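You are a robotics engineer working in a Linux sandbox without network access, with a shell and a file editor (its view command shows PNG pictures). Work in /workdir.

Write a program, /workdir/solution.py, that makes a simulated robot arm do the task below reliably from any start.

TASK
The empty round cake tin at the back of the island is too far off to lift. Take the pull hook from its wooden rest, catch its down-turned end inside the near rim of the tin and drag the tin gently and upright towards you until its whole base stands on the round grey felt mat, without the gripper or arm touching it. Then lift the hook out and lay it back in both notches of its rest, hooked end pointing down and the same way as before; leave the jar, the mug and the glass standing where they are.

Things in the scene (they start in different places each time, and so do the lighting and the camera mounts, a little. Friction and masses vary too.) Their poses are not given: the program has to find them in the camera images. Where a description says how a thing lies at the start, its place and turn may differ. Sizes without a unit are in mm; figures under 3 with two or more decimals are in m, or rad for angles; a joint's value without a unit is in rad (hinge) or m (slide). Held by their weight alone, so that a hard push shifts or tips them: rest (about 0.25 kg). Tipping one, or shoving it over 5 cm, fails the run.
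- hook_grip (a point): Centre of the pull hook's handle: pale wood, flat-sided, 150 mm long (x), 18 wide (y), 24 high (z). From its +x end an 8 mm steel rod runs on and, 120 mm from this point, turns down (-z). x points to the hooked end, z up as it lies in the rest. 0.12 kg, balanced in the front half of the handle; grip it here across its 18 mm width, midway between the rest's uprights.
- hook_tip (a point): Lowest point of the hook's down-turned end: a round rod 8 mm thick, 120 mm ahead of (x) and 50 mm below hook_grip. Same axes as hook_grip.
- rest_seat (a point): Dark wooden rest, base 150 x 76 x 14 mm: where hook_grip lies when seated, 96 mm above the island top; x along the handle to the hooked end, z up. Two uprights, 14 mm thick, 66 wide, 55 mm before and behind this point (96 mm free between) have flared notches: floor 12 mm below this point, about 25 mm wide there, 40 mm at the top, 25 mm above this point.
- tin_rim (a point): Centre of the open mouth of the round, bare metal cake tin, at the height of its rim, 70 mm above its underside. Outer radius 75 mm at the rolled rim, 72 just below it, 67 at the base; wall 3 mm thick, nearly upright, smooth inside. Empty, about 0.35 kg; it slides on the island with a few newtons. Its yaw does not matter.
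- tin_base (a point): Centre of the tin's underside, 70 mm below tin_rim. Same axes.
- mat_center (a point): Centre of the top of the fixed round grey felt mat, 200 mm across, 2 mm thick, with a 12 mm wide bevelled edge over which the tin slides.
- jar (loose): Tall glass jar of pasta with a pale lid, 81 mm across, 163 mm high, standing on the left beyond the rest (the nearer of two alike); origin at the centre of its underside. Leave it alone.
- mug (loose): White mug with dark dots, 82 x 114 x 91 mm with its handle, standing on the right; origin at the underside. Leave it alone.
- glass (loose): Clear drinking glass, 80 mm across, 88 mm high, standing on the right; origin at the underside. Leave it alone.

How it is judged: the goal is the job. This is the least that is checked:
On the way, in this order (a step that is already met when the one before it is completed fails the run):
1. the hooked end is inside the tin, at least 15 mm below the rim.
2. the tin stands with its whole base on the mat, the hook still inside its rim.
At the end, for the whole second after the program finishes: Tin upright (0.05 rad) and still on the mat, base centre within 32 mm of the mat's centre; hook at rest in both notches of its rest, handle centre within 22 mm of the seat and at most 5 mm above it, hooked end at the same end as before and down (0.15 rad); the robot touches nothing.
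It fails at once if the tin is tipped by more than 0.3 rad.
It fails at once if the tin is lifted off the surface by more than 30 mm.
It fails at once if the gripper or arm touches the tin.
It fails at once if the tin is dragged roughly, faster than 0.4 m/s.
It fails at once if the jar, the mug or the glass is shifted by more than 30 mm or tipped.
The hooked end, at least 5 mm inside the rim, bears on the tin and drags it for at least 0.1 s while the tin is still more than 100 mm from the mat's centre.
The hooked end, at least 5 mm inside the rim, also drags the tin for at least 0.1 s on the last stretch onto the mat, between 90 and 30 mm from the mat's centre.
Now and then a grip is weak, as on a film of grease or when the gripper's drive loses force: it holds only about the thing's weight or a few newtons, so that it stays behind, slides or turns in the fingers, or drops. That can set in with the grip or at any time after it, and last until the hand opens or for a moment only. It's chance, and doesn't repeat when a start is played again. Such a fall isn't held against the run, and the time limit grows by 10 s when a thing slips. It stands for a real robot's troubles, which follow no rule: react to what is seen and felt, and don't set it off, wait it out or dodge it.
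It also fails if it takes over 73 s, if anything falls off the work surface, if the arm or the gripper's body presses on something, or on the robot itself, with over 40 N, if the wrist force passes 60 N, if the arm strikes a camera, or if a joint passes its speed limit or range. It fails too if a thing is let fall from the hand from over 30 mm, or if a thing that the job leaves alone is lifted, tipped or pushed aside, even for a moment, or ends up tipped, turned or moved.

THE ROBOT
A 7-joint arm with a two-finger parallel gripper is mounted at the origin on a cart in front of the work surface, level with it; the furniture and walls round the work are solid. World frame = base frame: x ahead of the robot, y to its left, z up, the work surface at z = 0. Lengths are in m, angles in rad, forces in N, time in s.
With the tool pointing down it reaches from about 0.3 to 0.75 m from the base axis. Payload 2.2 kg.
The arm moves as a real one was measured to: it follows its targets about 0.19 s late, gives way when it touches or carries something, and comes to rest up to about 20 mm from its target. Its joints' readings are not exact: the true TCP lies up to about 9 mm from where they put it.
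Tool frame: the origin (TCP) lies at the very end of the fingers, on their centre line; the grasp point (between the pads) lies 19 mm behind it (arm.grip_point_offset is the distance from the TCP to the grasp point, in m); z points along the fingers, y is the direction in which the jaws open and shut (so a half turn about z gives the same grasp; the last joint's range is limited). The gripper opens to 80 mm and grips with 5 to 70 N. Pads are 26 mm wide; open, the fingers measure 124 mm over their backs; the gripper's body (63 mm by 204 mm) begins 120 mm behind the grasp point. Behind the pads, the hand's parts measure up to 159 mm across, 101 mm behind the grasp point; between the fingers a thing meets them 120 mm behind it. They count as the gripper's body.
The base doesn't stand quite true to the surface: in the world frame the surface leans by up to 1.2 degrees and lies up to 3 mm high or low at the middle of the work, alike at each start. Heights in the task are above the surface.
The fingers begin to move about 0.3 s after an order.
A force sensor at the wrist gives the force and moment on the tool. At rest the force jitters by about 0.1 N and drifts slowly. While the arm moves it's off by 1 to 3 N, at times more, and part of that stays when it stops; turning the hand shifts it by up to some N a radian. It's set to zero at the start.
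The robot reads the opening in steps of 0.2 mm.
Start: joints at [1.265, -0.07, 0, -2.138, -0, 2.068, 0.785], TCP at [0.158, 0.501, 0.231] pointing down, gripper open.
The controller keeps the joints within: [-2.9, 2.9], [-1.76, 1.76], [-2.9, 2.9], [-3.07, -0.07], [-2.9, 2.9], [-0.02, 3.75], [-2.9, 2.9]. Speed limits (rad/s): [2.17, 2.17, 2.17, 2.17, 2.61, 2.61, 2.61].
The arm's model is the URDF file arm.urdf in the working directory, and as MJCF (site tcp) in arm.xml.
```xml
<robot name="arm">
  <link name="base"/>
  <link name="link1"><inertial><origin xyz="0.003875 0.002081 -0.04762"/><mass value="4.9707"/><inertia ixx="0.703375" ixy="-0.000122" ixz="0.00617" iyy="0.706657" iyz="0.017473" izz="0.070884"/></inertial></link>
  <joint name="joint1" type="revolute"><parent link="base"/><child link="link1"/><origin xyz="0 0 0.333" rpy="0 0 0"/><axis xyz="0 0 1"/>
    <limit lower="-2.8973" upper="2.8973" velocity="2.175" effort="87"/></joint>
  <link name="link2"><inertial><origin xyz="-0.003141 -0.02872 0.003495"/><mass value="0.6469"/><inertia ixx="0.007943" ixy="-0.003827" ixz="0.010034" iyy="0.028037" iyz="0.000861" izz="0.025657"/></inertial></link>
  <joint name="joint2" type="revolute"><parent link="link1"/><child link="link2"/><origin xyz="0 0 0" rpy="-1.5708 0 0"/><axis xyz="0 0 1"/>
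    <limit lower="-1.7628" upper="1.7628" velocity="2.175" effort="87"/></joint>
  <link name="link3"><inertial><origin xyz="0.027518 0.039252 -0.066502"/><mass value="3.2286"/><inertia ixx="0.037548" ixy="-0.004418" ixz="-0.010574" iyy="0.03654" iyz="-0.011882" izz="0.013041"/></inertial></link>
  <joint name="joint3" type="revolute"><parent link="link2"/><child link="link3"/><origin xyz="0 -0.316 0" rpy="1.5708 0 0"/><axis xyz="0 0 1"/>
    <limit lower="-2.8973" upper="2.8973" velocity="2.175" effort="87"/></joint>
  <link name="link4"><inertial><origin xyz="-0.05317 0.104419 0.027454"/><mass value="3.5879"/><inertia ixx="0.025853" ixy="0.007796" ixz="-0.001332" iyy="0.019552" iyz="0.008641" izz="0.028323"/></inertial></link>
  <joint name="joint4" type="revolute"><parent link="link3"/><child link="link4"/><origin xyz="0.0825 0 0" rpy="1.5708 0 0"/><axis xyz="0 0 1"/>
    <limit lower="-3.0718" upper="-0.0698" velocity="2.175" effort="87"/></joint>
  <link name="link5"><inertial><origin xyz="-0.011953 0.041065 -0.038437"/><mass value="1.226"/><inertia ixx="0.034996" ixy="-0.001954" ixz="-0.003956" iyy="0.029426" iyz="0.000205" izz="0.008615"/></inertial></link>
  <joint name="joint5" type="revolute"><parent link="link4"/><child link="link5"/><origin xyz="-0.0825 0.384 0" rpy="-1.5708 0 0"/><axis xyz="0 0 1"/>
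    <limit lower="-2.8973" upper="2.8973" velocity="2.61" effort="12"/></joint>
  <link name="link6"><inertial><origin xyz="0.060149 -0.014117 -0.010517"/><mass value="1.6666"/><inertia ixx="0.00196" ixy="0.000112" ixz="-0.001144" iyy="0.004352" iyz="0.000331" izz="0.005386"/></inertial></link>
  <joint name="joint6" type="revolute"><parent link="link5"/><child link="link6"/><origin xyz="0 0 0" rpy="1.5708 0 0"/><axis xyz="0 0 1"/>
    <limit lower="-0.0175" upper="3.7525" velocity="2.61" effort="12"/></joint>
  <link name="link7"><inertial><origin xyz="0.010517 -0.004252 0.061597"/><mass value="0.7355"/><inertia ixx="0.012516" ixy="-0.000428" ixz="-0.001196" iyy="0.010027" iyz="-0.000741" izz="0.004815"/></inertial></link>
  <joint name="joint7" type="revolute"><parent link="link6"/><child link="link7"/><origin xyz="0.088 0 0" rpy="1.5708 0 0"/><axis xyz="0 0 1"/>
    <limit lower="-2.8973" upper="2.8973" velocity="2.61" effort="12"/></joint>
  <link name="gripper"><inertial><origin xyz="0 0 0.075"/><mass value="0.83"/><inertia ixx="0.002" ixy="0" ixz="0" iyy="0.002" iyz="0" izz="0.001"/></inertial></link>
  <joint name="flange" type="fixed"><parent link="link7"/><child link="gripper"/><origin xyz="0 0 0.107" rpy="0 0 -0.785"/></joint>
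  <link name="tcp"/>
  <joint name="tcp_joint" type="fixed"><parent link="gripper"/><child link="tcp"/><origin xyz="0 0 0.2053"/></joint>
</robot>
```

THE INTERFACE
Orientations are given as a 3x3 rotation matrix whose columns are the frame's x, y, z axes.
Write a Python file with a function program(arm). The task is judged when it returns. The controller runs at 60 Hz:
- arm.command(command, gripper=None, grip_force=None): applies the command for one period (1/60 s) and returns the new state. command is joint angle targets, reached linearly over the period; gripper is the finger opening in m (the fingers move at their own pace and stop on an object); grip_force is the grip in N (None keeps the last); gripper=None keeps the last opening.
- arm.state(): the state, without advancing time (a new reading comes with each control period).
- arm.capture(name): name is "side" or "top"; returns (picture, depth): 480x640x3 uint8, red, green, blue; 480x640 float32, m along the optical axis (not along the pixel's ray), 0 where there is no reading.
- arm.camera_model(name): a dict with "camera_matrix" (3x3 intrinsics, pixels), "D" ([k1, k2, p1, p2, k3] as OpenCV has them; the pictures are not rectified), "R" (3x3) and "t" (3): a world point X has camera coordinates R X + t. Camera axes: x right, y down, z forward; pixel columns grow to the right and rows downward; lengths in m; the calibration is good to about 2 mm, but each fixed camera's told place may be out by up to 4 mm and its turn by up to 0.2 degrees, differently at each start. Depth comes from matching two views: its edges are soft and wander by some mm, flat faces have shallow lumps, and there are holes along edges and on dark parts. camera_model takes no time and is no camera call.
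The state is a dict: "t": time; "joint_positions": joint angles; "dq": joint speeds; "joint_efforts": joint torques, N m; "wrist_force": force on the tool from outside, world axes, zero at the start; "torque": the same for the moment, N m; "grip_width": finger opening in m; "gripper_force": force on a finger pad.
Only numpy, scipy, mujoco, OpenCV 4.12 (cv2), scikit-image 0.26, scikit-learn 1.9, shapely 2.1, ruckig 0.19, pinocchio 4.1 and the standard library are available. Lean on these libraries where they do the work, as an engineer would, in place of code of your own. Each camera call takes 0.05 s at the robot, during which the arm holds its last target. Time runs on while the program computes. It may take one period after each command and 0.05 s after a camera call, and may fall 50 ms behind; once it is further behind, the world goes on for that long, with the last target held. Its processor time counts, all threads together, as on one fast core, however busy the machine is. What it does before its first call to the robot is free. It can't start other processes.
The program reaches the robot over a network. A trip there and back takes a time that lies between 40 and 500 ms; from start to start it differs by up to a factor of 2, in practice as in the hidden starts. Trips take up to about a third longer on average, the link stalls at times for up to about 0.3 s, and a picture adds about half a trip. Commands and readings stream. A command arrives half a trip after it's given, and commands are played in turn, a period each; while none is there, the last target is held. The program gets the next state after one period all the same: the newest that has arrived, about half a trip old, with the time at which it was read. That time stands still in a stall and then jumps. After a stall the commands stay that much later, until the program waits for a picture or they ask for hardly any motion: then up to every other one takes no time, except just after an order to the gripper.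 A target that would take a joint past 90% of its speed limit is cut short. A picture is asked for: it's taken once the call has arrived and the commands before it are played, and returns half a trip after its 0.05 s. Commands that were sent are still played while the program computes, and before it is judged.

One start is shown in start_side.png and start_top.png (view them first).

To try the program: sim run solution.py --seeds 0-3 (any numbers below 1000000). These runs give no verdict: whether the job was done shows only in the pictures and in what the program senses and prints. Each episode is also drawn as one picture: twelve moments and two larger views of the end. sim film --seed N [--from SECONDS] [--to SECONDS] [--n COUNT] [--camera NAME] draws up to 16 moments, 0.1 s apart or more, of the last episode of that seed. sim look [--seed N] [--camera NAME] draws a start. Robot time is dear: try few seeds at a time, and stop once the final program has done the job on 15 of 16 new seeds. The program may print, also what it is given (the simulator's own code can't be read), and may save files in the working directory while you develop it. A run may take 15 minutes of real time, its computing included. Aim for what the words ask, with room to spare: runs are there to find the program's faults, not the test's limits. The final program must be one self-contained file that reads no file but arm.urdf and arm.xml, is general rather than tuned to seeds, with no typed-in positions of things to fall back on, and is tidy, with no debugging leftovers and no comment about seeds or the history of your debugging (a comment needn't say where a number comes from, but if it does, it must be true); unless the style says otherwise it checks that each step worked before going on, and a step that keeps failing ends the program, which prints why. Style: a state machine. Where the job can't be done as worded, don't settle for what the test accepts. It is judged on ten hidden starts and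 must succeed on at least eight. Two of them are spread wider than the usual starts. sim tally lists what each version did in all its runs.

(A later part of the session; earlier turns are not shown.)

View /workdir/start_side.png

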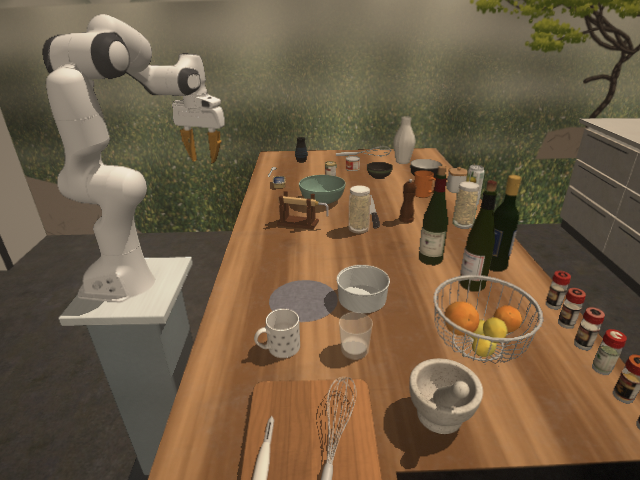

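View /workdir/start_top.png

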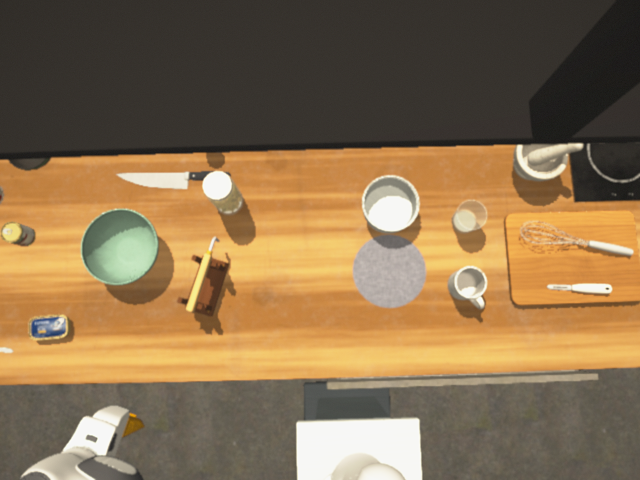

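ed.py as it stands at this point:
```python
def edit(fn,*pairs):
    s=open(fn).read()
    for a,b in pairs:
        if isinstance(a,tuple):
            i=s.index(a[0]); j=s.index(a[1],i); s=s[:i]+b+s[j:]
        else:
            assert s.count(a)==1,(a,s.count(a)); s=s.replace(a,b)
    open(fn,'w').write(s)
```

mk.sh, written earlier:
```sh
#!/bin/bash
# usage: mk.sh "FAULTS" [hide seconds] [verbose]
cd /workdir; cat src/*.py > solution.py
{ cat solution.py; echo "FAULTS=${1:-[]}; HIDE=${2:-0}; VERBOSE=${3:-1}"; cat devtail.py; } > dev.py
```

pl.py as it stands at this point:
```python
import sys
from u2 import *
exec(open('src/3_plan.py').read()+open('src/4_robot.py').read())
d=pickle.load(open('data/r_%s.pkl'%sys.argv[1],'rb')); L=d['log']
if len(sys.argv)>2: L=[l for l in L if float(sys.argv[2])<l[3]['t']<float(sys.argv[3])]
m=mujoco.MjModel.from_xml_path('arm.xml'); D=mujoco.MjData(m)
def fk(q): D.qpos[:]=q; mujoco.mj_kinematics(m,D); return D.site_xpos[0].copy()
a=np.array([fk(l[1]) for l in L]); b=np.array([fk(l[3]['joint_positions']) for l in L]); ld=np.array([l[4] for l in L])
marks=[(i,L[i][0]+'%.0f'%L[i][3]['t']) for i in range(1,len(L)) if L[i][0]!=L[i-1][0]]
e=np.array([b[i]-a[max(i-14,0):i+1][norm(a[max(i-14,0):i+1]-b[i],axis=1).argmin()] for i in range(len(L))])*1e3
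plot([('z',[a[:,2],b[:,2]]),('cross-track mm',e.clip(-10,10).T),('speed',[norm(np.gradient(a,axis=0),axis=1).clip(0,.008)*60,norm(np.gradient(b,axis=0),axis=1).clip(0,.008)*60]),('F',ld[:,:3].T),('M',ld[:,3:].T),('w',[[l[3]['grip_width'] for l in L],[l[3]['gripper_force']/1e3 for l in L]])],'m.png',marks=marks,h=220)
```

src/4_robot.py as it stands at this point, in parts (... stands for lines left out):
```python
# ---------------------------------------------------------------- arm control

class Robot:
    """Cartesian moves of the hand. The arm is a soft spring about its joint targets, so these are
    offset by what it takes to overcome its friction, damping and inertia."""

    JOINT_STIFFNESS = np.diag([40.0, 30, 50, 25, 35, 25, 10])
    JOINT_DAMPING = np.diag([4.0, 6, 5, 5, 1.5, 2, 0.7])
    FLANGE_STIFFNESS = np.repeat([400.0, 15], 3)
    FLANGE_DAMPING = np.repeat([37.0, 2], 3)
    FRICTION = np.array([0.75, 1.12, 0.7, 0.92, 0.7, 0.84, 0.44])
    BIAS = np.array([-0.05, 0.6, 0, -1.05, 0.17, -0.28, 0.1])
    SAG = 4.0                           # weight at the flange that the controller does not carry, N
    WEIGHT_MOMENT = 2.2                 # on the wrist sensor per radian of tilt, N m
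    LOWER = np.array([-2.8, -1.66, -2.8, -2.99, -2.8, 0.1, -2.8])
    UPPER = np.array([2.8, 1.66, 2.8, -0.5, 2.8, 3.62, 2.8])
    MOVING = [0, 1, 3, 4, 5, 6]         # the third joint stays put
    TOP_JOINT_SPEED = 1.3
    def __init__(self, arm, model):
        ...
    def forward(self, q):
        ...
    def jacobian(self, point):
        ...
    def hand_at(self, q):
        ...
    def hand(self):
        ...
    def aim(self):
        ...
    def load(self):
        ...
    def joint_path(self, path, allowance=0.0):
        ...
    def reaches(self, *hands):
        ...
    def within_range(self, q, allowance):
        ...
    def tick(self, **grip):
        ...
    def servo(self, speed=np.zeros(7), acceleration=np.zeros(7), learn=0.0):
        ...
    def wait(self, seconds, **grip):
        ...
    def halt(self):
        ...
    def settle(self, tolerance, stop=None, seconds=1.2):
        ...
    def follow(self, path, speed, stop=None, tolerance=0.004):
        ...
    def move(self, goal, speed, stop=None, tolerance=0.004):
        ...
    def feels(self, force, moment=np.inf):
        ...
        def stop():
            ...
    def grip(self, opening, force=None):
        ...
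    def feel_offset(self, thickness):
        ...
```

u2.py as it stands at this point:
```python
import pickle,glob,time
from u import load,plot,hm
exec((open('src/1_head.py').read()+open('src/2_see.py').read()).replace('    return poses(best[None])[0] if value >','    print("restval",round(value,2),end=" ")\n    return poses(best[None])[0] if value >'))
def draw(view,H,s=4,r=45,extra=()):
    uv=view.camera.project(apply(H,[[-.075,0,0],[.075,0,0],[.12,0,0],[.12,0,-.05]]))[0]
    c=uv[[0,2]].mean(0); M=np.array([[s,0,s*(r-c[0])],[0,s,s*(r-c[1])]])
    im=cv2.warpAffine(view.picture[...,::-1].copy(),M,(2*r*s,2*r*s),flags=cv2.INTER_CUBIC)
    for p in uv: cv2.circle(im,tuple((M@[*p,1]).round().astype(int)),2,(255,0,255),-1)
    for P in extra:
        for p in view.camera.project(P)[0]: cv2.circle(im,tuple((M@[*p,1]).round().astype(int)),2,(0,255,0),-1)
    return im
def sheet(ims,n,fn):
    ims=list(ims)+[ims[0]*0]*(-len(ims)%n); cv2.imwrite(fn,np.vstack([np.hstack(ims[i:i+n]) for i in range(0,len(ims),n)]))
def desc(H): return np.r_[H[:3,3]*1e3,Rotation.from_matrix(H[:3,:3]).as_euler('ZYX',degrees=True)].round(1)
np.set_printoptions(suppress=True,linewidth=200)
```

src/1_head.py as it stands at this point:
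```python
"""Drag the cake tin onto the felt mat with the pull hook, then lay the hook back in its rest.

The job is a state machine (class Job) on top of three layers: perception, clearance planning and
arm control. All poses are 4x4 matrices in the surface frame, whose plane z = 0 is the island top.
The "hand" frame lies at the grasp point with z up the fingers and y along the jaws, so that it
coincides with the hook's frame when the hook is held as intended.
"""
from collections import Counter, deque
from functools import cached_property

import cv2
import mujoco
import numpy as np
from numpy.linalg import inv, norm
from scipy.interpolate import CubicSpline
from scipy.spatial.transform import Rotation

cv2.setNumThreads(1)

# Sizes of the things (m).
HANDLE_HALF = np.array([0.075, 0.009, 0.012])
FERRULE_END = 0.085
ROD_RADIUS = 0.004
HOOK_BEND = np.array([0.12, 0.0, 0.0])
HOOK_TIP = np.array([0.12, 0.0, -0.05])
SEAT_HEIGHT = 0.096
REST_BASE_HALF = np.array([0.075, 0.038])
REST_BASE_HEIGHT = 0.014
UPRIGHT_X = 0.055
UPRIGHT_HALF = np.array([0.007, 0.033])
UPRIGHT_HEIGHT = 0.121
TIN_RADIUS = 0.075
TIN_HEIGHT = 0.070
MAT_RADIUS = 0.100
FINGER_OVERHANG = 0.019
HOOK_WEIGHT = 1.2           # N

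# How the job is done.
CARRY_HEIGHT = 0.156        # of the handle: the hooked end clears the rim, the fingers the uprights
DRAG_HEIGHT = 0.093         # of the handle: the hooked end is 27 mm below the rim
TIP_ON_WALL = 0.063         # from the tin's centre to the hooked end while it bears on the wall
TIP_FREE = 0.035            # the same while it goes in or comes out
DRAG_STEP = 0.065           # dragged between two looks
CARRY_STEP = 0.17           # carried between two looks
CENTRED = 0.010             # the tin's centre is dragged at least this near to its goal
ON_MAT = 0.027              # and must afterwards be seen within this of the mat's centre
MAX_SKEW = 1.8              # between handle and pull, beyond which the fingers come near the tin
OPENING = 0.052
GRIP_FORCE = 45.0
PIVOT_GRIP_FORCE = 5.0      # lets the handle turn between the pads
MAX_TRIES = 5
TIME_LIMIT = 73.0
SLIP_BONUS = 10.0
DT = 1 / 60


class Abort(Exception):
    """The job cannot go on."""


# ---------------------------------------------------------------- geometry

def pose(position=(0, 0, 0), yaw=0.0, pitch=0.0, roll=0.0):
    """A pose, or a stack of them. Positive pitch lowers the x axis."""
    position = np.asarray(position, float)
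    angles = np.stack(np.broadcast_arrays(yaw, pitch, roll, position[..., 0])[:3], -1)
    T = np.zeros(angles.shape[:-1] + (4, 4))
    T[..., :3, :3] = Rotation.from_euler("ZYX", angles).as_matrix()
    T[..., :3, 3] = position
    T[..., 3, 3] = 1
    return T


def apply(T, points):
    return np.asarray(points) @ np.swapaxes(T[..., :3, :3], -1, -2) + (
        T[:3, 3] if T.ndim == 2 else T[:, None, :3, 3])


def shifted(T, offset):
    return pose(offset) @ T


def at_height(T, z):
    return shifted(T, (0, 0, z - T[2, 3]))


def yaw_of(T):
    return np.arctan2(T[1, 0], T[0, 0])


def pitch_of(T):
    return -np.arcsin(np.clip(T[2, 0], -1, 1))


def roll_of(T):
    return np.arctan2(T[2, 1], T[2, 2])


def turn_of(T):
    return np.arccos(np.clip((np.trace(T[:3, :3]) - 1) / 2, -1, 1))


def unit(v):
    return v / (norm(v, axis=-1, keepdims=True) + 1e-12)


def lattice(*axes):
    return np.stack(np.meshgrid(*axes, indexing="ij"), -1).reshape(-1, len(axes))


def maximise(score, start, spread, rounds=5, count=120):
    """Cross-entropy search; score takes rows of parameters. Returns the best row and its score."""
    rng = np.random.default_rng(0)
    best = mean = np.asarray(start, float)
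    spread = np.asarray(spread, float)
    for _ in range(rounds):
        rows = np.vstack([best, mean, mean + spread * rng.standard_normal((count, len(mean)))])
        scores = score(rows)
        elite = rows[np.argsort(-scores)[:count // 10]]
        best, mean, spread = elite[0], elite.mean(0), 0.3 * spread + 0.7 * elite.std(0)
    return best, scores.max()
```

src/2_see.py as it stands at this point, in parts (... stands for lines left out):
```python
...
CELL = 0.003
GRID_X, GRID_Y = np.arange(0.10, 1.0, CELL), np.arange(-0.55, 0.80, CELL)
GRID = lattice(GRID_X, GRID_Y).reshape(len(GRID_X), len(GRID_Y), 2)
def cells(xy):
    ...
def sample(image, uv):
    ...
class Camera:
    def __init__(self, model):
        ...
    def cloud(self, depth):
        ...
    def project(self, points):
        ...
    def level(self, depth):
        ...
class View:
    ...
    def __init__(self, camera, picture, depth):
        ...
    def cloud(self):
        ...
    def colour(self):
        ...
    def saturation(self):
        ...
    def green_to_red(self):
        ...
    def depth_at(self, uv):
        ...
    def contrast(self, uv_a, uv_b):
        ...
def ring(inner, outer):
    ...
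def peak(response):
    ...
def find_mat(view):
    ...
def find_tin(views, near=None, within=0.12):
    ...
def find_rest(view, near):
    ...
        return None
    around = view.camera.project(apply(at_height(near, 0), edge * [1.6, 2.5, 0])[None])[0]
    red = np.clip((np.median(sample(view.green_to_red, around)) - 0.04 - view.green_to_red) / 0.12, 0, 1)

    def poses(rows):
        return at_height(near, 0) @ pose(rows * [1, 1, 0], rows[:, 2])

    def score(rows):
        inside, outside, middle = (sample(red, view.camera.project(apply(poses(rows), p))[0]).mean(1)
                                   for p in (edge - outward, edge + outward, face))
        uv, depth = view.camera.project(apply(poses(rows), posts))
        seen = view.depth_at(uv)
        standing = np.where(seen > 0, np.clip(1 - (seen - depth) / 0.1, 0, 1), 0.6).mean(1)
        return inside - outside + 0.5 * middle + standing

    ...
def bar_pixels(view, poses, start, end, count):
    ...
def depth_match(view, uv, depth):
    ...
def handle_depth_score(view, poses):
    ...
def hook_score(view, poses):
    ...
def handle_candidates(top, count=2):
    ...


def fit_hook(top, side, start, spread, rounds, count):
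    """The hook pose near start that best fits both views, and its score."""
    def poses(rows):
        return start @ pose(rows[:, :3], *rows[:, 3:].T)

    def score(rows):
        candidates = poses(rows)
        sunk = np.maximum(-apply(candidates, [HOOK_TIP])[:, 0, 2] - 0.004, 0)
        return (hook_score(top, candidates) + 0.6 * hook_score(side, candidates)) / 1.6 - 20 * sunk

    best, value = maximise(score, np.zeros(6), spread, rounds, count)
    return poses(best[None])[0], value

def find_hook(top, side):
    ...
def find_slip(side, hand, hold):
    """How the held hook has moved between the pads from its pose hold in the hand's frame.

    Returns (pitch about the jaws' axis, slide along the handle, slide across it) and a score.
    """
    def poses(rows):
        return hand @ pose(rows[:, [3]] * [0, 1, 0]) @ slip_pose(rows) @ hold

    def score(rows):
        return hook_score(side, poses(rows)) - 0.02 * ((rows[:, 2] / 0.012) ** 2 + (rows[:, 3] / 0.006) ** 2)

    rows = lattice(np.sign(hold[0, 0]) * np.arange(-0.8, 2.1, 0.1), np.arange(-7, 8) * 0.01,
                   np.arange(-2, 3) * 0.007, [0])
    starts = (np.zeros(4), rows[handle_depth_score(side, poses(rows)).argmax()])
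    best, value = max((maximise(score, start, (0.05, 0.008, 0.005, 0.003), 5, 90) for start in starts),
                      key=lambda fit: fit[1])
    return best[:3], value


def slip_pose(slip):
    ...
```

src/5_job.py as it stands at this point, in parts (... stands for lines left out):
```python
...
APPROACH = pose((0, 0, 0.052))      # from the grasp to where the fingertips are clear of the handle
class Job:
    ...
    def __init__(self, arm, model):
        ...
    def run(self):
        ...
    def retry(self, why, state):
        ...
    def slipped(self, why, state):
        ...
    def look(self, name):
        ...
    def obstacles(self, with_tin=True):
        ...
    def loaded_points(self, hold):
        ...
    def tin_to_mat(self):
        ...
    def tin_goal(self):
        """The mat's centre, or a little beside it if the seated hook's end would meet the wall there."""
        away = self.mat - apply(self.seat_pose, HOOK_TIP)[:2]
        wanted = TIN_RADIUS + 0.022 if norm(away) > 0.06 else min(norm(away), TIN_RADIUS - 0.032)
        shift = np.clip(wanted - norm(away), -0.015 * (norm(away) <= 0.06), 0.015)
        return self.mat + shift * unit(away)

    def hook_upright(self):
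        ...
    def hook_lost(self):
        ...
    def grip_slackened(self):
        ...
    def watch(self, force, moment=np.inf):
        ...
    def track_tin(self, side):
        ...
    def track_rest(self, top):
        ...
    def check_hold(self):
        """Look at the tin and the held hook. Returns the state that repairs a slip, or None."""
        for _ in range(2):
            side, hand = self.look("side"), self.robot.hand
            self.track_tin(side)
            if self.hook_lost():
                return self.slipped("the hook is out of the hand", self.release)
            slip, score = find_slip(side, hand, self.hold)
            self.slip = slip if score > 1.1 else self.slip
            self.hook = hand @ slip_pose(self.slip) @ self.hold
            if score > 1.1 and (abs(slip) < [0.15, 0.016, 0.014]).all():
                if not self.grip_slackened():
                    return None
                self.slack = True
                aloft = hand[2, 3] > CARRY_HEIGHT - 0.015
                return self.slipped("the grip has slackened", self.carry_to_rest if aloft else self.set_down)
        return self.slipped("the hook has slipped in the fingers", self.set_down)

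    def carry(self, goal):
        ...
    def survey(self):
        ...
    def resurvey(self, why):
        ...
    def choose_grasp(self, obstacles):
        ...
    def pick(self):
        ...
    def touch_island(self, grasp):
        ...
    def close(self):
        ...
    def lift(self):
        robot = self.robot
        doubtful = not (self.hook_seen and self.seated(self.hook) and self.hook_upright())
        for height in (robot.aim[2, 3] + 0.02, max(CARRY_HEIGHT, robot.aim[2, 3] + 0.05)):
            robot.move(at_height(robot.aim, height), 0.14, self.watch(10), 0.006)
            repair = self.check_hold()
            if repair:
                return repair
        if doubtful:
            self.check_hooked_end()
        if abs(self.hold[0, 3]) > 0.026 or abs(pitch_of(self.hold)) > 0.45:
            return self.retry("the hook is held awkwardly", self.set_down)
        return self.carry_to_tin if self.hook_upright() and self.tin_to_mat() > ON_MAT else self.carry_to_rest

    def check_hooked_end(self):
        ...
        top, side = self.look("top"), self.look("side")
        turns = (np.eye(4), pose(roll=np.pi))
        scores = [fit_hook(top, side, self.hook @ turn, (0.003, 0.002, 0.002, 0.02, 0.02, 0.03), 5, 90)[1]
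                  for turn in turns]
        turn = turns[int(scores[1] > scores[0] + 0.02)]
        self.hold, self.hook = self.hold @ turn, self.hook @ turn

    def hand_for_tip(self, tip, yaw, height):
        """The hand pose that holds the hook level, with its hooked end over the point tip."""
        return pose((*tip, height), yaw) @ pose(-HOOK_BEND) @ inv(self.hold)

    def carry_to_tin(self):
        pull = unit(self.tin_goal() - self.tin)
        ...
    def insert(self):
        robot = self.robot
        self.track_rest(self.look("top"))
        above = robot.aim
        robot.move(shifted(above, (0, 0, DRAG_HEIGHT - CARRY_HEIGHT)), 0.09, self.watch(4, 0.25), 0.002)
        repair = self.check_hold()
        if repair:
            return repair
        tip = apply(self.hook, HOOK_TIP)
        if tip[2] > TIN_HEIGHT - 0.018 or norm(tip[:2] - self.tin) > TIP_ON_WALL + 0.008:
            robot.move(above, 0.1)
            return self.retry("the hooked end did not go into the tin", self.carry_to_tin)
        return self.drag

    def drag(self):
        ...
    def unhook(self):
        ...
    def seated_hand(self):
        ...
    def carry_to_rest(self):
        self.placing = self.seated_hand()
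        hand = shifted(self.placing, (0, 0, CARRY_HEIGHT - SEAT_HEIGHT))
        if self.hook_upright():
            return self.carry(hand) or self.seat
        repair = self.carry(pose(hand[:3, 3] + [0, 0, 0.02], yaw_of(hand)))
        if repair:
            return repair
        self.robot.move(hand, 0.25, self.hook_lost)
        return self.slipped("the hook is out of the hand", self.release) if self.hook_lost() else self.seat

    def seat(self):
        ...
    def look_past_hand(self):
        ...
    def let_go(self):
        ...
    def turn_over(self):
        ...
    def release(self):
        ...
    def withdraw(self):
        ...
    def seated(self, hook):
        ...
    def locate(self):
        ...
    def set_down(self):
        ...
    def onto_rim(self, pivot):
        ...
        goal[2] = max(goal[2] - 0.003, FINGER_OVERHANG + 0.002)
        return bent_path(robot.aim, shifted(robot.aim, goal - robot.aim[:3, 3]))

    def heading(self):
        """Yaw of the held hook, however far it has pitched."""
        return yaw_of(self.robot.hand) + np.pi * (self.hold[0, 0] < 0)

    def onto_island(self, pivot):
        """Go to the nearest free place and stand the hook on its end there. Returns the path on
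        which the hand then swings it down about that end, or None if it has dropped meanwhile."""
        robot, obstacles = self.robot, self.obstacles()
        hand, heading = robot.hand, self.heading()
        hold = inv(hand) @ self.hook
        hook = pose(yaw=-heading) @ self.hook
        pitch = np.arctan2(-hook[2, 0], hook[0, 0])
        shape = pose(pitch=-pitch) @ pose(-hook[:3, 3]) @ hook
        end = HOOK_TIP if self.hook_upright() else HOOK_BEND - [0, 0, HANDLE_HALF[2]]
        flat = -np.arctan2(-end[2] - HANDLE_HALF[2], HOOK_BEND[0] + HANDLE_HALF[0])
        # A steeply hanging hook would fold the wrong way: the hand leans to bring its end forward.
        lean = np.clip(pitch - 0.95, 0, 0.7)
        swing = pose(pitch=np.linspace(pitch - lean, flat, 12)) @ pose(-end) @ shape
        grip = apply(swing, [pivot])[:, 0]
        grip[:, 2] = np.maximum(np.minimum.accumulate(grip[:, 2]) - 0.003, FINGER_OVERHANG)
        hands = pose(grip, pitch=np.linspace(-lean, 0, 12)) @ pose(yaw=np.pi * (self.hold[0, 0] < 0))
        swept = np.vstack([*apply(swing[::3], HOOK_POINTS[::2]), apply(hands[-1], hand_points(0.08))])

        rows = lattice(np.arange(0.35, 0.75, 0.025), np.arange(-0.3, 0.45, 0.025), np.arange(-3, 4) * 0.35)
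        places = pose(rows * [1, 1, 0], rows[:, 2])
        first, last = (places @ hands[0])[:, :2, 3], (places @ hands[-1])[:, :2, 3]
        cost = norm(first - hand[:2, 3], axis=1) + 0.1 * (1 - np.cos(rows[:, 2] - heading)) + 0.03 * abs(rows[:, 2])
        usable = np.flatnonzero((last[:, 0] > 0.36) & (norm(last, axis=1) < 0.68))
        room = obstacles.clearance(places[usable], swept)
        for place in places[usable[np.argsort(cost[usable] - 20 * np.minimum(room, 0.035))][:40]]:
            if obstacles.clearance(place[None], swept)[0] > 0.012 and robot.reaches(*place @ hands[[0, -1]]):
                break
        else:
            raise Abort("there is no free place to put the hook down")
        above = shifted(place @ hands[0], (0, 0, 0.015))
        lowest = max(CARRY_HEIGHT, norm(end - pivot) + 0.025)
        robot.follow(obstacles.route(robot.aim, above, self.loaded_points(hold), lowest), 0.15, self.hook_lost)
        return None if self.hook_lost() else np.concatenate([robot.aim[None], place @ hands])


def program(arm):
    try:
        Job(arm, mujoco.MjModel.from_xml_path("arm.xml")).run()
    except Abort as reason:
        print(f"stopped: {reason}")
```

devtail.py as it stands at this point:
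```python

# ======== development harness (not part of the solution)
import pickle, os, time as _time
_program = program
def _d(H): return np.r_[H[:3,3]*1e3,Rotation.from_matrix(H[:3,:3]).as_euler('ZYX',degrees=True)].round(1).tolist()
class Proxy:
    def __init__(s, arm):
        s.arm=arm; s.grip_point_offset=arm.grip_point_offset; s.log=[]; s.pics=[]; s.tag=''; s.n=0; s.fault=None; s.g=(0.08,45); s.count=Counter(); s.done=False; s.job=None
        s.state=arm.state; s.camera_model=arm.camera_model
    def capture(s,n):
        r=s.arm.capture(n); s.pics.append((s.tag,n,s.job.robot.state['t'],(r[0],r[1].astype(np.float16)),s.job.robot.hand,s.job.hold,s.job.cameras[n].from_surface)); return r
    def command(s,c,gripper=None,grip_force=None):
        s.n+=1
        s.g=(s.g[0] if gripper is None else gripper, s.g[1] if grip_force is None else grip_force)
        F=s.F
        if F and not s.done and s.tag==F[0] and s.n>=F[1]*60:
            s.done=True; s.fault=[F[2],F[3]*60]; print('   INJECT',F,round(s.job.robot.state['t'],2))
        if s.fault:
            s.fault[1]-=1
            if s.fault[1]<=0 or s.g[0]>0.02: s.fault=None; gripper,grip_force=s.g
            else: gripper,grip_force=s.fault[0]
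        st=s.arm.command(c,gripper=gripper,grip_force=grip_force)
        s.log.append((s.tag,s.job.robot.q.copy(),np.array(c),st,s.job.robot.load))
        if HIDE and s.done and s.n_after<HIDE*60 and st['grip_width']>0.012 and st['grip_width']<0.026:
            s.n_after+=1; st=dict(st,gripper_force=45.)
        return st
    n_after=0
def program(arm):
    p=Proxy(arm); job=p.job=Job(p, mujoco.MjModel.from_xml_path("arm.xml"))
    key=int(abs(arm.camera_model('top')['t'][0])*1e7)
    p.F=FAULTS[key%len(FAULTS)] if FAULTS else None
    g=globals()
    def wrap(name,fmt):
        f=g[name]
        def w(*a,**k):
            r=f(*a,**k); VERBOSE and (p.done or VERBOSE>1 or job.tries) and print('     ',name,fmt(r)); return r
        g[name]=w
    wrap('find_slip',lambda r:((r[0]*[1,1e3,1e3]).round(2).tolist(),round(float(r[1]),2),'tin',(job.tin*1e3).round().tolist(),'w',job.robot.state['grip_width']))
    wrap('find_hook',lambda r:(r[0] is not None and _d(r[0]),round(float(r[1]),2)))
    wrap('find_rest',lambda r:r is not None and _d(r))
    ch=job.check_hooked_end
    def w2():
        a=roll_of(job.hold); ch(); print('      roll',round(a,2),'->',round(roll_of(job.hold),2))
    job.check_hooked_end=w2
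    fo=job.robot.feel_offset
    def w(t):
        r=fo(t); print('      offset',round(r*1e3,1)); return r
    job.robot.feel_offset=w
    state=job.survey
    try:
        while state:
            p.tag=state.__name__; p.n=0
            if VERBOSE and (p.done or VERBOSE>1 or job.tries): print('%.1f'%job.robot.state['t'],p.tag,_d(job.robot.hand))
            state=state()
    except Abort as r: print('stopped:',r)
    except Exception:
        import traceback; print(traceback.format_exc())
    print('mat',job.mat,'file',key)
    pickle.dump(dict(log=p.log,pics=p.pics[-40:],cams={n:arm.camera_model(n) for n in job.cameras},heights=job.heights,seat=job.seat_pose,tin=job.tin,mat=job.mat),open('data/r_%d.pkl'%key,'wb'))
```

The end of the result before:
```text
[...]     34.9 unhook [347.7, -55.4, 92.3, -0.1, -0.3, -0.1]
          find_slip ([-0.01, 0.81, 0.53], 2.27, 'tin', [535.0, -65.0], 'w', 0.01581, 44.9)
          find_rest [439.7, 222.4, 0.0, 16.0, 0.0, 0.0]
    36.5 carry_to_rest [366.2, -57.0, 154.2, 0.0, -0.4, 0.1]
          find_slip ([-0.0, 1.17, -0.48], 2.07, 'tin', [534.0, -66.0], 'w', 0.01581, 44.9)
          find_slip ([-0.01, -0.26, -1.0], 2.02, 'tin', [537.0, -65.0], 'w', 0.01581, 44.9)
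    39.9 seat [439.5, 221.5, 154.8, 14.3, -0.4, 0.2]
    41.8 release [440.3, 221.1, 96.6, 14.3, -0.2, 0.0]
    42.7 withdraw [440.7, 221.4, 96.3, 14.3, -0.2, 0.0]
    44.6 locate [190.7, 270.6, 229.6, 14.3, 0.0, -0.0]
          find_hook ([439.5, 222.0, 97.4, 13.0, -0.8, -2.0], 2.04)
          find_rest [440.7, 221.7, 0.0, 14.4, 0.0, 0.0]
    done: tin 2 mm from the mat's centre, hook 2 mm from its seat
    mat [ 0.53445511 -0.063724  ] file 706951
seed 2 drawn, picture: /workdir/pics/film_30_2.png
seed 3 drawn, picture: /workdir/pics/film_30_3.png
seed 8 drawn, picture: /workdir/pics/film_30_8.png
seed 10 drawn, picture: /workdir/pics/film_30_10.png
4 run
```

```bash
cd /workdir; python pl.py 823440 17 60
```

View /workdir/m.png

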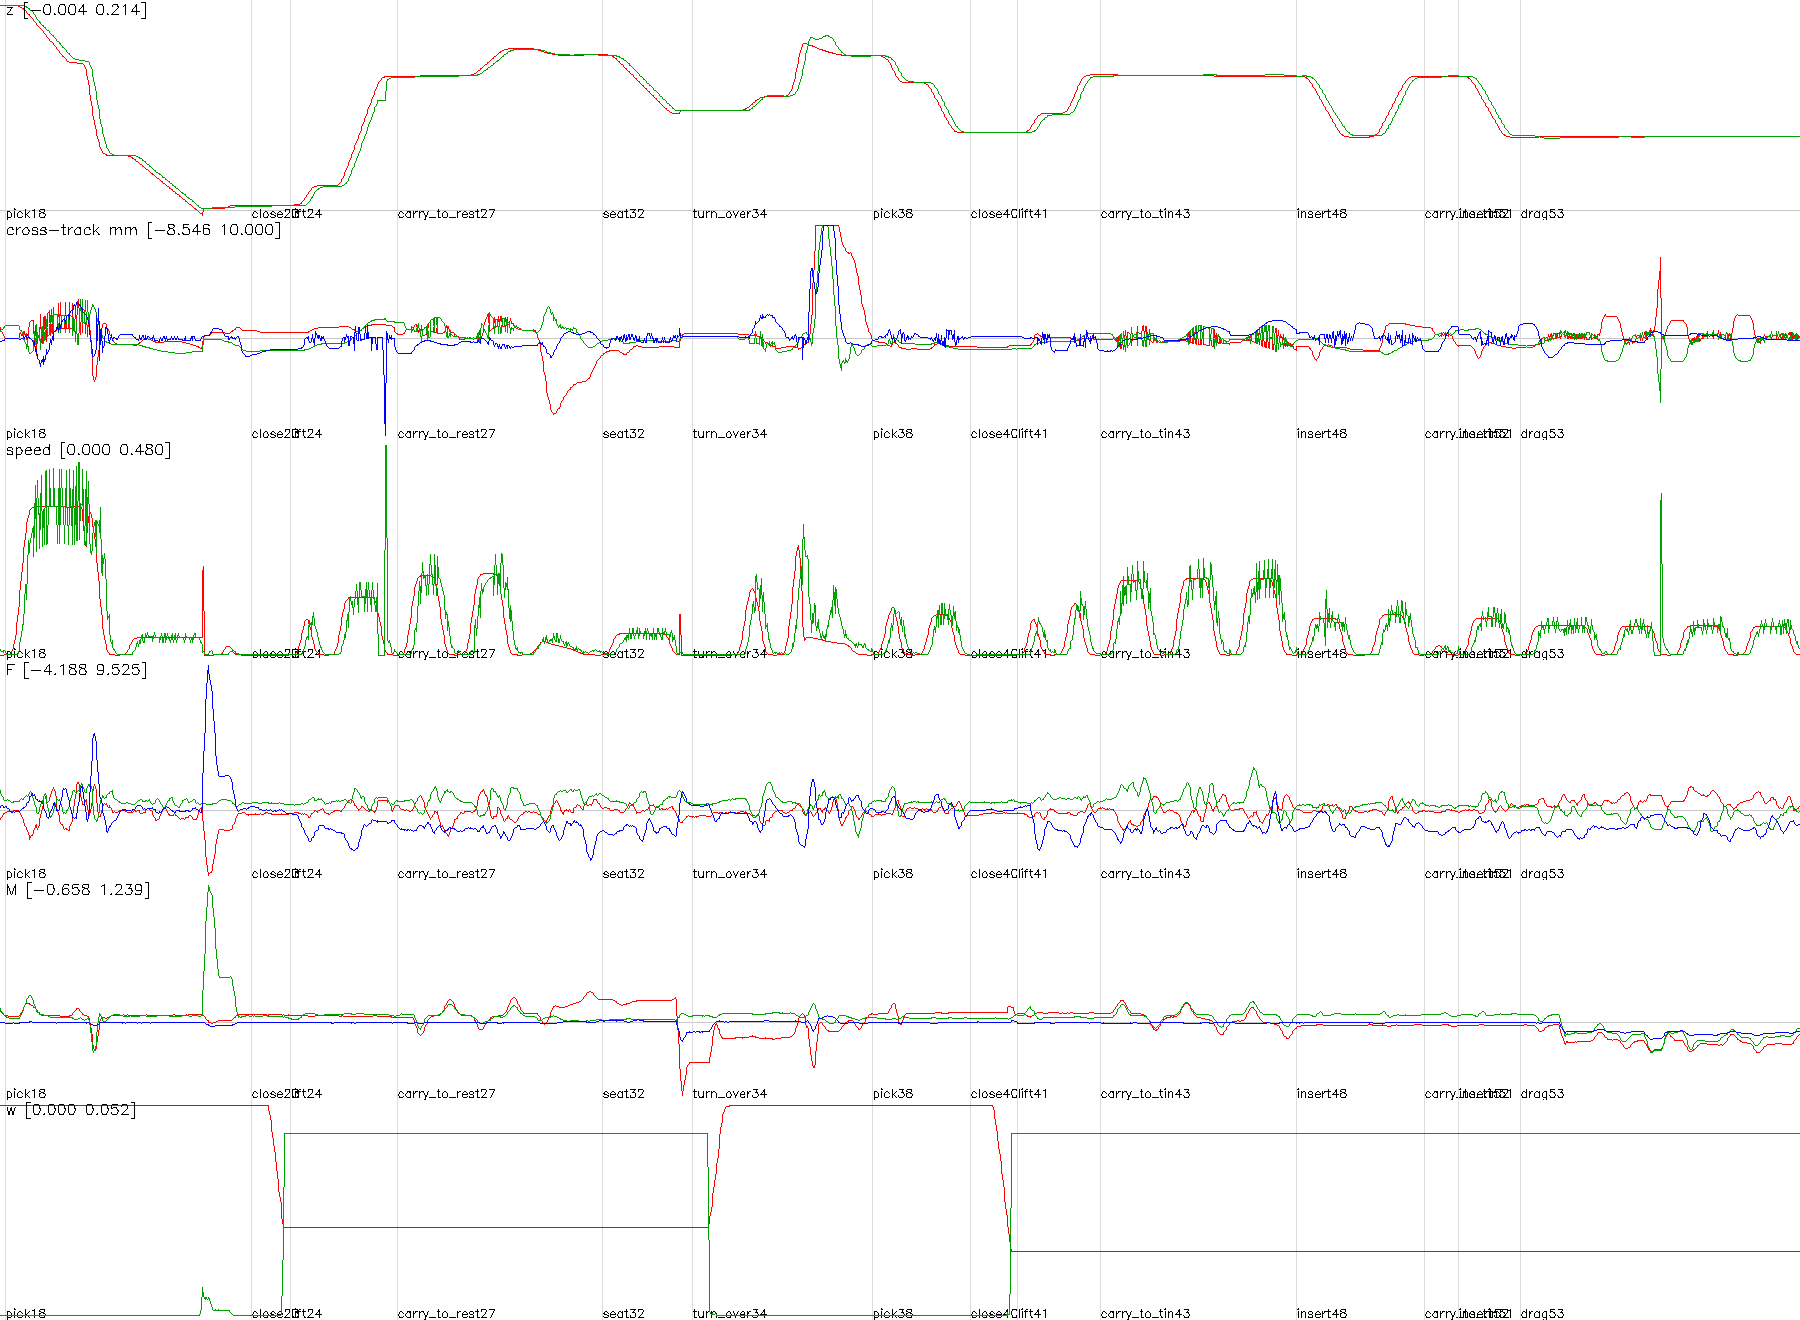

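```bash
cd /workdir; python - <<'E'
from ed import edit
edit('src/4_robot.py',("5, 5, 1.5, 2, 0.7]","5, 5, 2.8, 2, 0.8]"))
edit('src/1_head.py',("DRAG_HEIGHT = 0.093         # of the handle: the hooked end is 27 mm","DRAG_HEIGHT = 0.091         # of the handle: the hooked end is 29 mm"),("CENTRED = 0.010 ","CENTRED = 0.009 "))
edit('src/2_see.py',
('''    def score(rows):
        return hook_score(side, poses(rows)) - 0.02 * ((rows[:, 2] / 0.012) ** 2 + (rows[:, 3] / 0.006) ** 2)
''','''    def on_fingers(rows):
        """Share of the handle that the fingers, which look much like it, would cover."""
        x, _, z = apply(slip_pose(rows) @ hold, lattice(np.linspace(-0.07, 0.07, 15), [0], [0])).T
        return (np.clip((0.03 - abs(x)) / 0.01, 0, 1) * np.clip((z + 0.025) / 0.01, 0, 1)).mean(0)

    def score(rows):
        unlikely = 0.02 * ((rows[:, 2] / 0.012) ** 2 + (rows[:, 3] / 0.006) ** 2)
        return hook_score(side, poses(rows)) - 0.7 * on_fingers(rows) - unlikely
'''),
("rows[handle_depth_score(side, poses(rows)).argmax()])","rows[(handle_depth_score(side, poses(rows)) - 0.4 * on_fingers(rows)).argmax()])"))
edit('src/5_job.py',
("self.slip = slip if score > 1.1 else self.slip","self.slip = slip if score > 0.85 else self.slip"),
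("if score > 1.1 and (abs","if score > 0.85 and (abs"),
("-0.015 * (norm(away) <= 0.06), 0.015)","-0.012 * (norm(away) <= 0.06), 0.012)"),
("TIN_HEIGHT - 0.018","TIN_HEIGHT - 0.015"),
('''            self.check_hooked_end()
''','''            self.check_hooked_end()
            self.accept_slide()
'''),
('''    def hand_for_tip(''','''    def accept_slide(self):
        """Take a small slide along the handle, as last seen, into the hold."""
        if abs(self.slip[1]) > 0.005:
            self.hold = slip_pose(self.slip * [0, 1, 0]) @ self.hold
            self.slip[1] = 0

    def hand_for_tip('''),
("        self.placing = self.seated_hand()\n","        self.accept_slide()\n        self.placing = self.seated_hand()\n"),
(("    def onto_island(self, pivot):","def program(arm)"),'''    def onto_island(self, pivot):
        """Go to the nearest free place and stand the hook on its end there. Returns the path on
        which the hand then swings it down about that end, or None if it has dropped meanwhile."""
        robot, obstacles = self.robot, self.obstacles()
        hook = pose(yaw=-self.heading()) @ self.hook
        pitch = np.arctan2(-hook[2, 0], hook[0, 0])
        end = HOOK_TIP if self.hook_upright() else HOOK_BEND - [0, 0, HANDLE_HALF[2]]
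        flat = -np.arctan2(-end[2] - HANDLE_HALF[2], HOOK_BEND[0] + HANDLE_HALF[0])
        # A steeply hanging hook would fold the wrong way: the hand leans to bring its end forward.
        for lean in np.clip(pitch - 0.95, 0, (0.7, 0.45, 0)):
            swing = pose(pitch=np.linspace(pitch - lean, flat, 12)) @ pose(-end, roll=roll_of(self.hold))
            grip = apply(swing, [pivot])[:, 0]
            grip[:, 2] = np.maximum(np.minimum.accumulate(grip[:, 2]) - 0.003, FINGER_OVERHANG)
            hands = pose(grip, pitch=np.linspace(-lean, 0, 12)) @ pose(yaw=np.pi * (self.hold[0, 0] < 0))
            swept = np.vstack([*apply(swing[::3], HOOK_POINTS[::2]), apply(hands[-1], hand_points(0.07))])
            place = self.free_place(obstacles, swept, hands[[0, -1]])
            if place is not None:
                break
        else:
            raise Abort("there is no free place to put the hook down")
        points = self.loaded_points(inv(robot.hand) @ self.hook)
        path = obstacles.route(robot.aim, shifted(place @ hands[0], (0, 0, 0.015)), points,
                               max(CARRY_HEIGHT, norm(end - pivot) + 0.025))
        robot.follow(path, 0.15, self.hook_lost)
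        return None if self.hook_lost() else np.concatenate([robot.aim[None], place @ hands])

    def free_place(self, obstacles, swept, hands):
        """The nearest pose on the island that leaves the swept points clear and the hands in reach."""
        rows = lattice(np.arange(0.4, 0.75, 0.025), np.arange(-0.3, 0.45, 0.025), np.arange(-3, 4) * 0.35)
        places = pose(rows * [1, 1, 0], rows[:, 2])
        first, last = ((places @ hand)[:, :2, 3] for hand in hands)
        cost = (norm(first - self.robot.hand[:2, 3], axis=1)
                + 0.1 * (1 - np.cos(rows[:, 2] - self.heading())) + 0.03 * abs(rows[:, 2]))
        usable = np.flatnonzero((last[:, 0] > 0.36) & (norm(last, axis=1) < 0.68))
        room = obstacles.clearance(places[usable], swept)
        order = np.argsort(cost[usable] - 20 * np.minimum(room, 0.03))
        for place in places[usable[order[room[order] > 0.01][:25]]]:
            if self.robot.reaches(*place @ hands):
                return place
        return None


'''))
edit('devtail.py',("        if s.fault:\n            s.fault[1]-=1","        if s.fault:\n            s.fault[1]-=1\n            if len(F)>4 and s.fault[1]<=0 and s.fault[0]!=F[4]: s.fault=[F[4],F[5]*60]"))
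E
sed -i 's/s.fault=\[F\[4\],F\[5\]\*60\]/s.fault=[F[4],F[5]*60]/' devtail.py
./mk.sh "{10:('carry_to_tin',1.0,(0.01795,5.0),1.7),0:('carry_to_rest',1.,(0.01797,5.0),99),1:('lift',1.,(0.01797,5.0),99),5:('drag',1.,(0.0,5.0),99)}" 0; sed -i 's/^FAULTS=\(.*\); HIDE=0/FAULTS=\1; HIDE=99/; s/if HIDE and s.done/if HIDE and s.done and s.F[2][0]>0/' dev.py;  sim run dev.py --seeds 0,1,5,10
```

```text
seed 0: ran (34.57 s, 1.48 s of it while the program computed)
  peaks (forces smoothed over 0.04 s; joint_speed as a share of its limit): {'wrist_N': 5.4, 'joint_speed': 0.45}
  printed:
          offset -5.1
       INJECT ('carry_to_rest', 1.0, (0.01797, 5.0), 99) 23.68
          find_slip ([0.05, 5.31, 0.75], 2.04, 'tin', [578.0, -130.0], 'w', 0.01767, 5.0)
          find_slip ([1.45, -51.01, -0.29], 0.09, 'tin', [577.0, -131.0], 'w', 0.01798, 0.0)
          find_slip ([1.43, -51.18, 0.54], 0.07, 'tin', [578.0, -130.0], 'w', 0.01798, 0.0)
    25.8 s: the hook has slipped in the fingers
    25.8 set_down [440.7, 72.6, 157.9, 9.6, -0.1, 0.1]
    29.2 release [442.8, 74.6, 22.7, -0.0, -0.1, -0.0]
    29.8 withdraw [442.2, 74.5, 21.2, -0.0, -0.0, -0.0]
    32.3 locate [189.9, 269.6, 228.5, 0.1, -0.0, -0.1]
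          find_hook ([325.8, -99.7, 7.0, -7.0, -1.5, 95.1], 2.35)
          find_rest [457.1, 326.1, 0.0, 13.8, 0.0, 0.0]
    32.3 s: the hook has to be taken again
    32.3 pick [189.9, 269.6, 228.5, 0.1, -0.0, -0.1]
    stopped: the hand cannot reach [ 0.324 -0.1    0.074]
    mat [ 0.57411538 -0.12979335] file 853507
seed 1: ran (44.3 s, 1.64 s of it while the program computed)
  peaks (forces smoothed over 0.04 s; joint_speed as a share of its limit): {'wrist_N': 5.01, 'joint_speed': 0.48}
  printed:
          offset -2.8
       INJECT ('lift', 1.0, (0.01797, 5.0), 99) 7.96
          find_slip ([1.04, 51.23, -5.82], 0.7, 'tin', [725.0, -5.0], 'w', 0.01798, 0.0)
          find_slip ([2.09, 44.52, -3.16], 0.85, 'tin', [724.0, -5.0], 'w', 0.01798, 0.0)
    8.8 s: the hook has slipped in the fingers
    8.8 set_down [359.0, 318.2, 155.4, 10.8, -0.2, 0.0]
    11.1 release [361.0, 319.2, 104.3, 10.8, -0.5, 0.1]
    12.0 withdraw [361.3, 319.5, 105.2, 10.8, -0.6, 0.2]
    13.6 locate [190.8, 270.6, 229.4, 10.9, 0.1, -0.1]
          find_hook ([366.8, 319.3, 94.6, 9.3, 0.2, 4.0], 2.19)
          find_rest [359.4, 313.4, 0.0, 10.6, 0.0, 0.0]
    13.6 s: the hook has to be taken again
    13.6 pick [190.8, 270.6, 229.4, 10.9, 0.1, -0.1]
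    16.9 close [366.2, 318.4, 96.4, 9.2, 0.1, -0.2]
    17.9 lift [366.3, 318.5, 96.2, 9.2, 0.0, -0.2]
          find_slip ([-0.0, -0.96, -2.02], 2.02, 'tin', [723.0, -6.0], 'w', 0.01581, 44.9)
          find_slip ([0.01, -0.8, -2.28], 1.99, 'tin', [724.0, -5.0], 'w', 0.01581, 44.9)
    19.9 carry_to_tin [366.7, 319.6, 154.7, 9.2, -0.1, -0.1]
          find_slip ([0.0, -2.01, -1.92], 2.01, 'tin', [724.0, -6.0], 'w', 0.01581, 44.9)
          find_slip ([-0.01, -0.29, -4.1], 1.86, 'tin', [724.0, -6.0], 'w', 0.01581, 44.9)
          find_slip ([-0.03, -2.7, -3.98], 1.89, 'tin', [724.0, -5.0], 'w', 0.01581, 44.9)
    24.4 insert [570.6, 20.0, 156.5, -5.9, -0.2, -0.2]
          find_rest [357.4, 311.4, 0.0, 10.6, 0.0, 0.0]
          find_slip ([0.01, -2.17, -5.49], 1.81, 'tin', [725.0, -8.0], 'w', 0.01581, 44.9)
    26.0 drag [570.7, 18.8, 92.1, -5.9, 0.1, -0.2]
          find_slip ([0.01, -3.85, -1.77], 1.76, 'tin', [677.0, 12.0], 'w', 0.01581, 44.9)
    28.0 drag [494.2, 50.7, 90.9, -5.6, -0.0, -0.1]
          find_slip ([0.01, -4.04, 1.24], 1.75, 'tin', [623.0, 34.0], 'w', 0.01581, 44.9)
    29.7 drag [439.1, 73.9, 91.3, -5.6, -0.1, -0.1]
          find_slip ([-0.0, -0.48, 0.2], 1.92, 'tin', [569.0, 57.0], 'w', 0.01581, 44.9)
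    31.4 drag [381.9, 98.4, 91.3, -5.7, 0.0, -0.1]
          find_slip ([-0.01, 0.06, -0.65], 1.81, 'tin', [503.0, 80.0], 'w', 0.01581, 44.9)
    33.1 unhook [319.5, 127.1, 90.9, -5.7, -0.0, -0.0]
          find_slip ([-0.0, -0.17, -1.26], 2.08, 'tin', [503.0, 82.0], 'w', 0.01581, 44.9)
          find_rest [358.6, 312.6, 0.0, 11.6, 0.0, 0.0]
    34.8 carry_to_rest [335.0, 119.5, 155.1, -5.8, -0.0, 0.1]
          find_slip ([0.04, 0.76, 0.08], 1.96, 'tin', [503.0, 82.0], 'w', 0.01581, 44.9)
          find_slip ([-0.01, -0.54, -2.84], 1.91, 'tin', [504.0, 82.0], 'w', 0.01581, 44.9)
    37.7 seat [355.9, 311.0, 155.7, 10.7, -0.0, 0.2]
    39.7 release [356.8, 311.4, 96.1, 10.7, 0.1, 0.0]
    40.6 withdraw [356.9, 311.4, 96.2, 10.7, 0.1, 0.0]
    42.3 locate [190.8, 270.5, 229.4, 10.7, 0.1, -0.1]
          find_hook ([356.7, 309.5, 93.5, 10.1, -0.3, 3.8], 2.2)
          find_rest [358.1, 310.9, 0.0, 10.0, 0.0, 0.0]
    done: tin 7 mm from the mat's centre, hook 3 mm from its seat
    mat [0.50497294 0.08555457] file 790944
seed 5: ran (48.83 s, 1.82 s of it while the program computed)
  peaks (forces smoothed over 0.04 s; joint_speed as a share of its limit): {'wrist_N': 5.16, 'joint_speed': 0.45}
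  printed:
          offset -5.4
       INJECT ('drag', 1.0, (0.0, 5.0), 99) 15.53
          find_slip ([-0.04, 7.02, -1.0], 1.79, 'tin', [695.0, -58.0], 'w', 0.01767, 5.0)
    15.9 s: the grip has slackened
    15.9 set_down [523.2, 11.4, 89.7, -11.3, -0.0, -0.1]
    17.5 release [530.9, 0.2, 37.3, -11.4, -0.2, -0.1]
    18.5 withdraw [530.7, 0.2, 36.9, -11.4, -0.2, -0.1]
    21.1 locate [189.8, 270.0, 229.1, -11.2, 0.1, -0.1]
          find_hook ([529.5, -3.6, 38.2, -12.1, -18.6, 0.4], 1.95)
          find_rest [442.8, 260.1, 0.0, 6.0, 0.0, 0.0]
    21.1 s: the hook has to be taken again
    21.1 pick [189.8, 270.0, 229.1, -11.2, 0.1, -0.1]
    25.4 close [527.5, -3.5, 38.3, -12.0, -18.4, -0.2]
    26.2 lift [527.8, -3.3, 37.9, -12.0, -18.4, -0.1]
          find_slip ([-0.02, -2.49, -2.25], 1.87, 'tin', [695.0, -58.0], 'w', 0.01581, 44.8)
          find_slip ([-0.02, -1.59, -0.55], 2.02, 'tin', [694.0, -57.0], 'w', 0.01581, 44.8)
          roll 0.0 -> 0.0
    28.6 carry_to_tin [529.2, -3.9, 154.8, -12.2, -18.6, -0.0]
          find_slip ([-0.05, 1.07, -1.87], 2.15, 'tin', [696.0, -57.0], 'w', 0.01581, 44.8)
    30.2 insert [546.8, -9.8, 156.7, -11.6, -0.0, -0.1]
          find_rest [443.2, 261.2, 0.0, 7.1, 0.0, 0.0]
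          find_slip ([-0.04, 0.73, -3.25], 1.89, 'tin', [695.0, -58.0], 'w', 0.01581, 44.8)
    31.8 drag [547.2, -11.0, 92.0, -11.7, 0.3, -0.2]
          find_slip ([-0.04, -1.12, -3.96], 1.8, 'tin', [654.0, -23.0], 'w', 0.01581, 44.8)
    33.8 drag [480.7, 47.0, 91.4, -11.5, 0.1, -0.1]
          find_slip ([-0.01, -1.22, -0.04], 1.76, 'tin', [620.0, 5.0], 'w', 0.01581, 44.8)
    35.2 drag [447.2, 75.4, 90.9, -11.5, 0.2, -0.1]
          find_slip ([-0.05, -1.39, -2.81], 1.96, 'tin', [589.0, 35.0], 'w', 0.01581, 44.8)
    36.7 drag [412.4, 105.0, 91.0, -11.5, 0.2, -0.1]
          find_slip ([-0.06, -1.75, -4.04], 1.77, 'tin', [547.0, 66.0], 'w', 0.01581, 44.8)
    38.3 unhook [373.0, 135.8, 90.9, -11.5, 0.3, -0.1]
          find_slip ([-0.04, -2.59, -0.53], 2.07, 'tin', [548.0, 66.0], 'w', 0.01581, 44.8)
          find_rest [444.2, 260.1, 0.0, 8.7, 0.0, 0.0]
    40.1 carry_to_rest [386.0, 126.1, 155.1, -11.5, 0.2, 0.1]
          find_slip ([-0.05, -0.26, -1.5], 2.02, 'tin', [547.0, 68.0], 'w', 0.01581, 44.8)
    41.9 seat [439.4, 262.0, 156.1, 6.2, 0.1, 0.1]
    44.0 release [440.3, 261.4, 98.3, 6.2, 0.3, -0.0]
    44.9 withdraw [440.3, 261.4, 98.3, 6.2, 0.3, -0.0]
    46.8 locate [190.6, 270.5, 229.4, 6.3, 0.0, -0.1]
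          find_hook ([440.5, 259.9, 95.8, 6.1, -0.1, -0.2], 2.22)
          find_rest [443.2, 261.0, 0.0, 7.6, 0.0, 0.0]
    done: tin 2 mm from the mat's centre, hook 3 mm from its seat
    mat [0.54764374 0.06760232] file 834301
seed 10: ran (55.75 s, 1.97 s of it while the program computed)
  peaks (forces smoothed over 0.04 s; joint_speed as a share of its limit): {'wrist_N': 17.25, 'joint_speed': 0.54}
  printed:
          offset -7.5
       INJECT ('carry_to_tin', 1.0, (0.01795, 5.0), 1.7) 10.38
          find_slip ([0.01, 4.45, -1.86], 1.73, 'tin', [736.0, -75.0], 'w', 0.017825, 3.5)
          find_slip ([1.68, 41.38, -13.58], 1.62, 'tin', [735.0, -74.0], 'w', 0.01581, 44.9)
          find_slip ([1.68, 39.03, -13.93], 1.61, 'tin', [736.0, -75.0], 'w', 0.01581, 44.9)
    12.6 s: the hook has slipped in the fingers
    12.6 set_down [580.0, -73.1, 158.6, -0.2, -0.3, -0.1]
    20.6 release [412.1, -75.0, 40.7, 0.1, -1.3, -0.1]
    21.6 withdraw [412.8, -75.2, 40.7, -0.1, -1.9, -0.1]
    24.1 locate [189.7, 269.7, 228.2, 0.2, 0.1, -0.1]
          find_hook ([428.8, -75.1, 26.5, 0.5, -10.0, -84.5], 1.88)
          find_rest [440.8, 221.4, 0.0, 14.3, 0.0, 0.0]
    24.1 s: the hook has to be taken again
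    24.1 pick [189.7, 269.7, 228.2, 0.2, 0.1, -0.1]
    30.1 close [428.3, -75.3, 25.3, 0.6, -10.1, -0.2]
    31.1 lift [428.6, -75.4, 25.6, 0.5, -10.1, -0.2]
          find_slip ([-0.02, -0.16, -0.51], 1.61, 'tin', [736.0, -75.0], 'w', 0.01581, 45.0)
          find_slip ([-0.02, 2.52, 1.12], 1.84, 'tin', [736.0, -74.0], 'w', 0.01581, 45.0)
          roll 0.0 -> 0.0
    33.6 carry_to_tin [429.7, -74.6, 154.9, 0.6, -10.1, 0.1]
          find_slip ([-0.02, 5.63, -0.8], 1.94, 'tin', [736.0, -76.0], 'w', 0.01581, 45.0)
    35.7 insert [579.7, -72.0, 155.6, 0.1, -0.4, 0.1]
          find_rest [440.8, 222.2, 0.0, 14.0, 0.0, 0.0]
          find_slip ([-0.02, 5.07, -2.43], 1.67, 'tin', [737.0, -77.0], 'w', 0.01581, 45.0)
    37.3 drag [580.1, -72.9, 91.1, 0.1, -0.1, 0.0]
          find_slip ([-0.0, 5.47, 0.07], 1.68, 'tin', [699.0, -74.0], 'w', 0.01581, 45.0)
    39.1 drag [506.6, -69.7, 90.1, -0.2, -0.3, -0.1]
          find_slip ([-0.02, 1.08, -0.34], 1.79, 'tin', [646.0, -74.0], 'w', 0.01581, 45.0)
    40.6 drag [454.6, -66.4, 90.6, -0.2, -0.3, -0.1]
          find_slip ([-0.01, -0.72, -0.46], 1.75, 'tin', [594.0, -73.0], 'w', 0.01581, 45.0)
    42.1 drag [401.0, -62.5, 90.3, -0.2, -0.2, -0.1]
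          find_slip ([-0.02, -0.45, 0.52], 1.83, 'tin', [536.0, -66.0], 'w', 0.01581, 45.0)
    43.7 unhook [343.8, -52.6, 90.4, -0.1, -0.2, -0.1]
          find_slip ([-0.05, 2.08, -0.26], 2.03, 'tin', [534.0, -66.0], 'w', 0.01581, 45.0)
          find_rest [441.0, 221.9, 0.0, 15.6, 0.0, 0.0]
    45.3 carry_to_rest [362.1, -55.1, 154.2, -0.1, -0.4, 0.1]
          find_slip ([-0.01, 3.13, 1.45], 1.93, 'tin', [533.0, -65.0], 'w', 0.01581, 45.0)
          find_slip ([-0.02, 0.74, 0.03], 1.73, 'tin', [535.0, -66.0], 'w', 0.01581, 45.0)
    48.8 seat [439.4, 220.7, 155.7, 14.3, -0.4, 0.2]
    50.9 release [440.1, 220.9, 95.7, 14.2, -0.1, -0.0]
    51.8 withdraw [440.1, 220.9, 95.7, 14.2, -0.1, -0.0]
    53.7 locate [190.7, 270.6, 229.6, 14.3, 0.0, -0.1]
          find_hook ([441.2, 222.4, 97.1, 12.1, -0.7, -1.1], 2.04)
          find_rest [441.4, 221.9, 0.0, 14.4, 0.0, 0.0]
    done: tin 3 mm from the mat's centre, hook 2 mm from its seat
    mat [ 0.53445511 -0.063724  ] file 706951
seed 0 drawn, picture: /workdir/pics/film_34_0.png
seed 1 drawn, picture: /workdir/pics/film_34_1.png
seed 5 drawn, picture: /workdir/pics/film_34_5.png
seed 10 drawn, picture: /workdir/pics/film_34_10.png
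4 run
```

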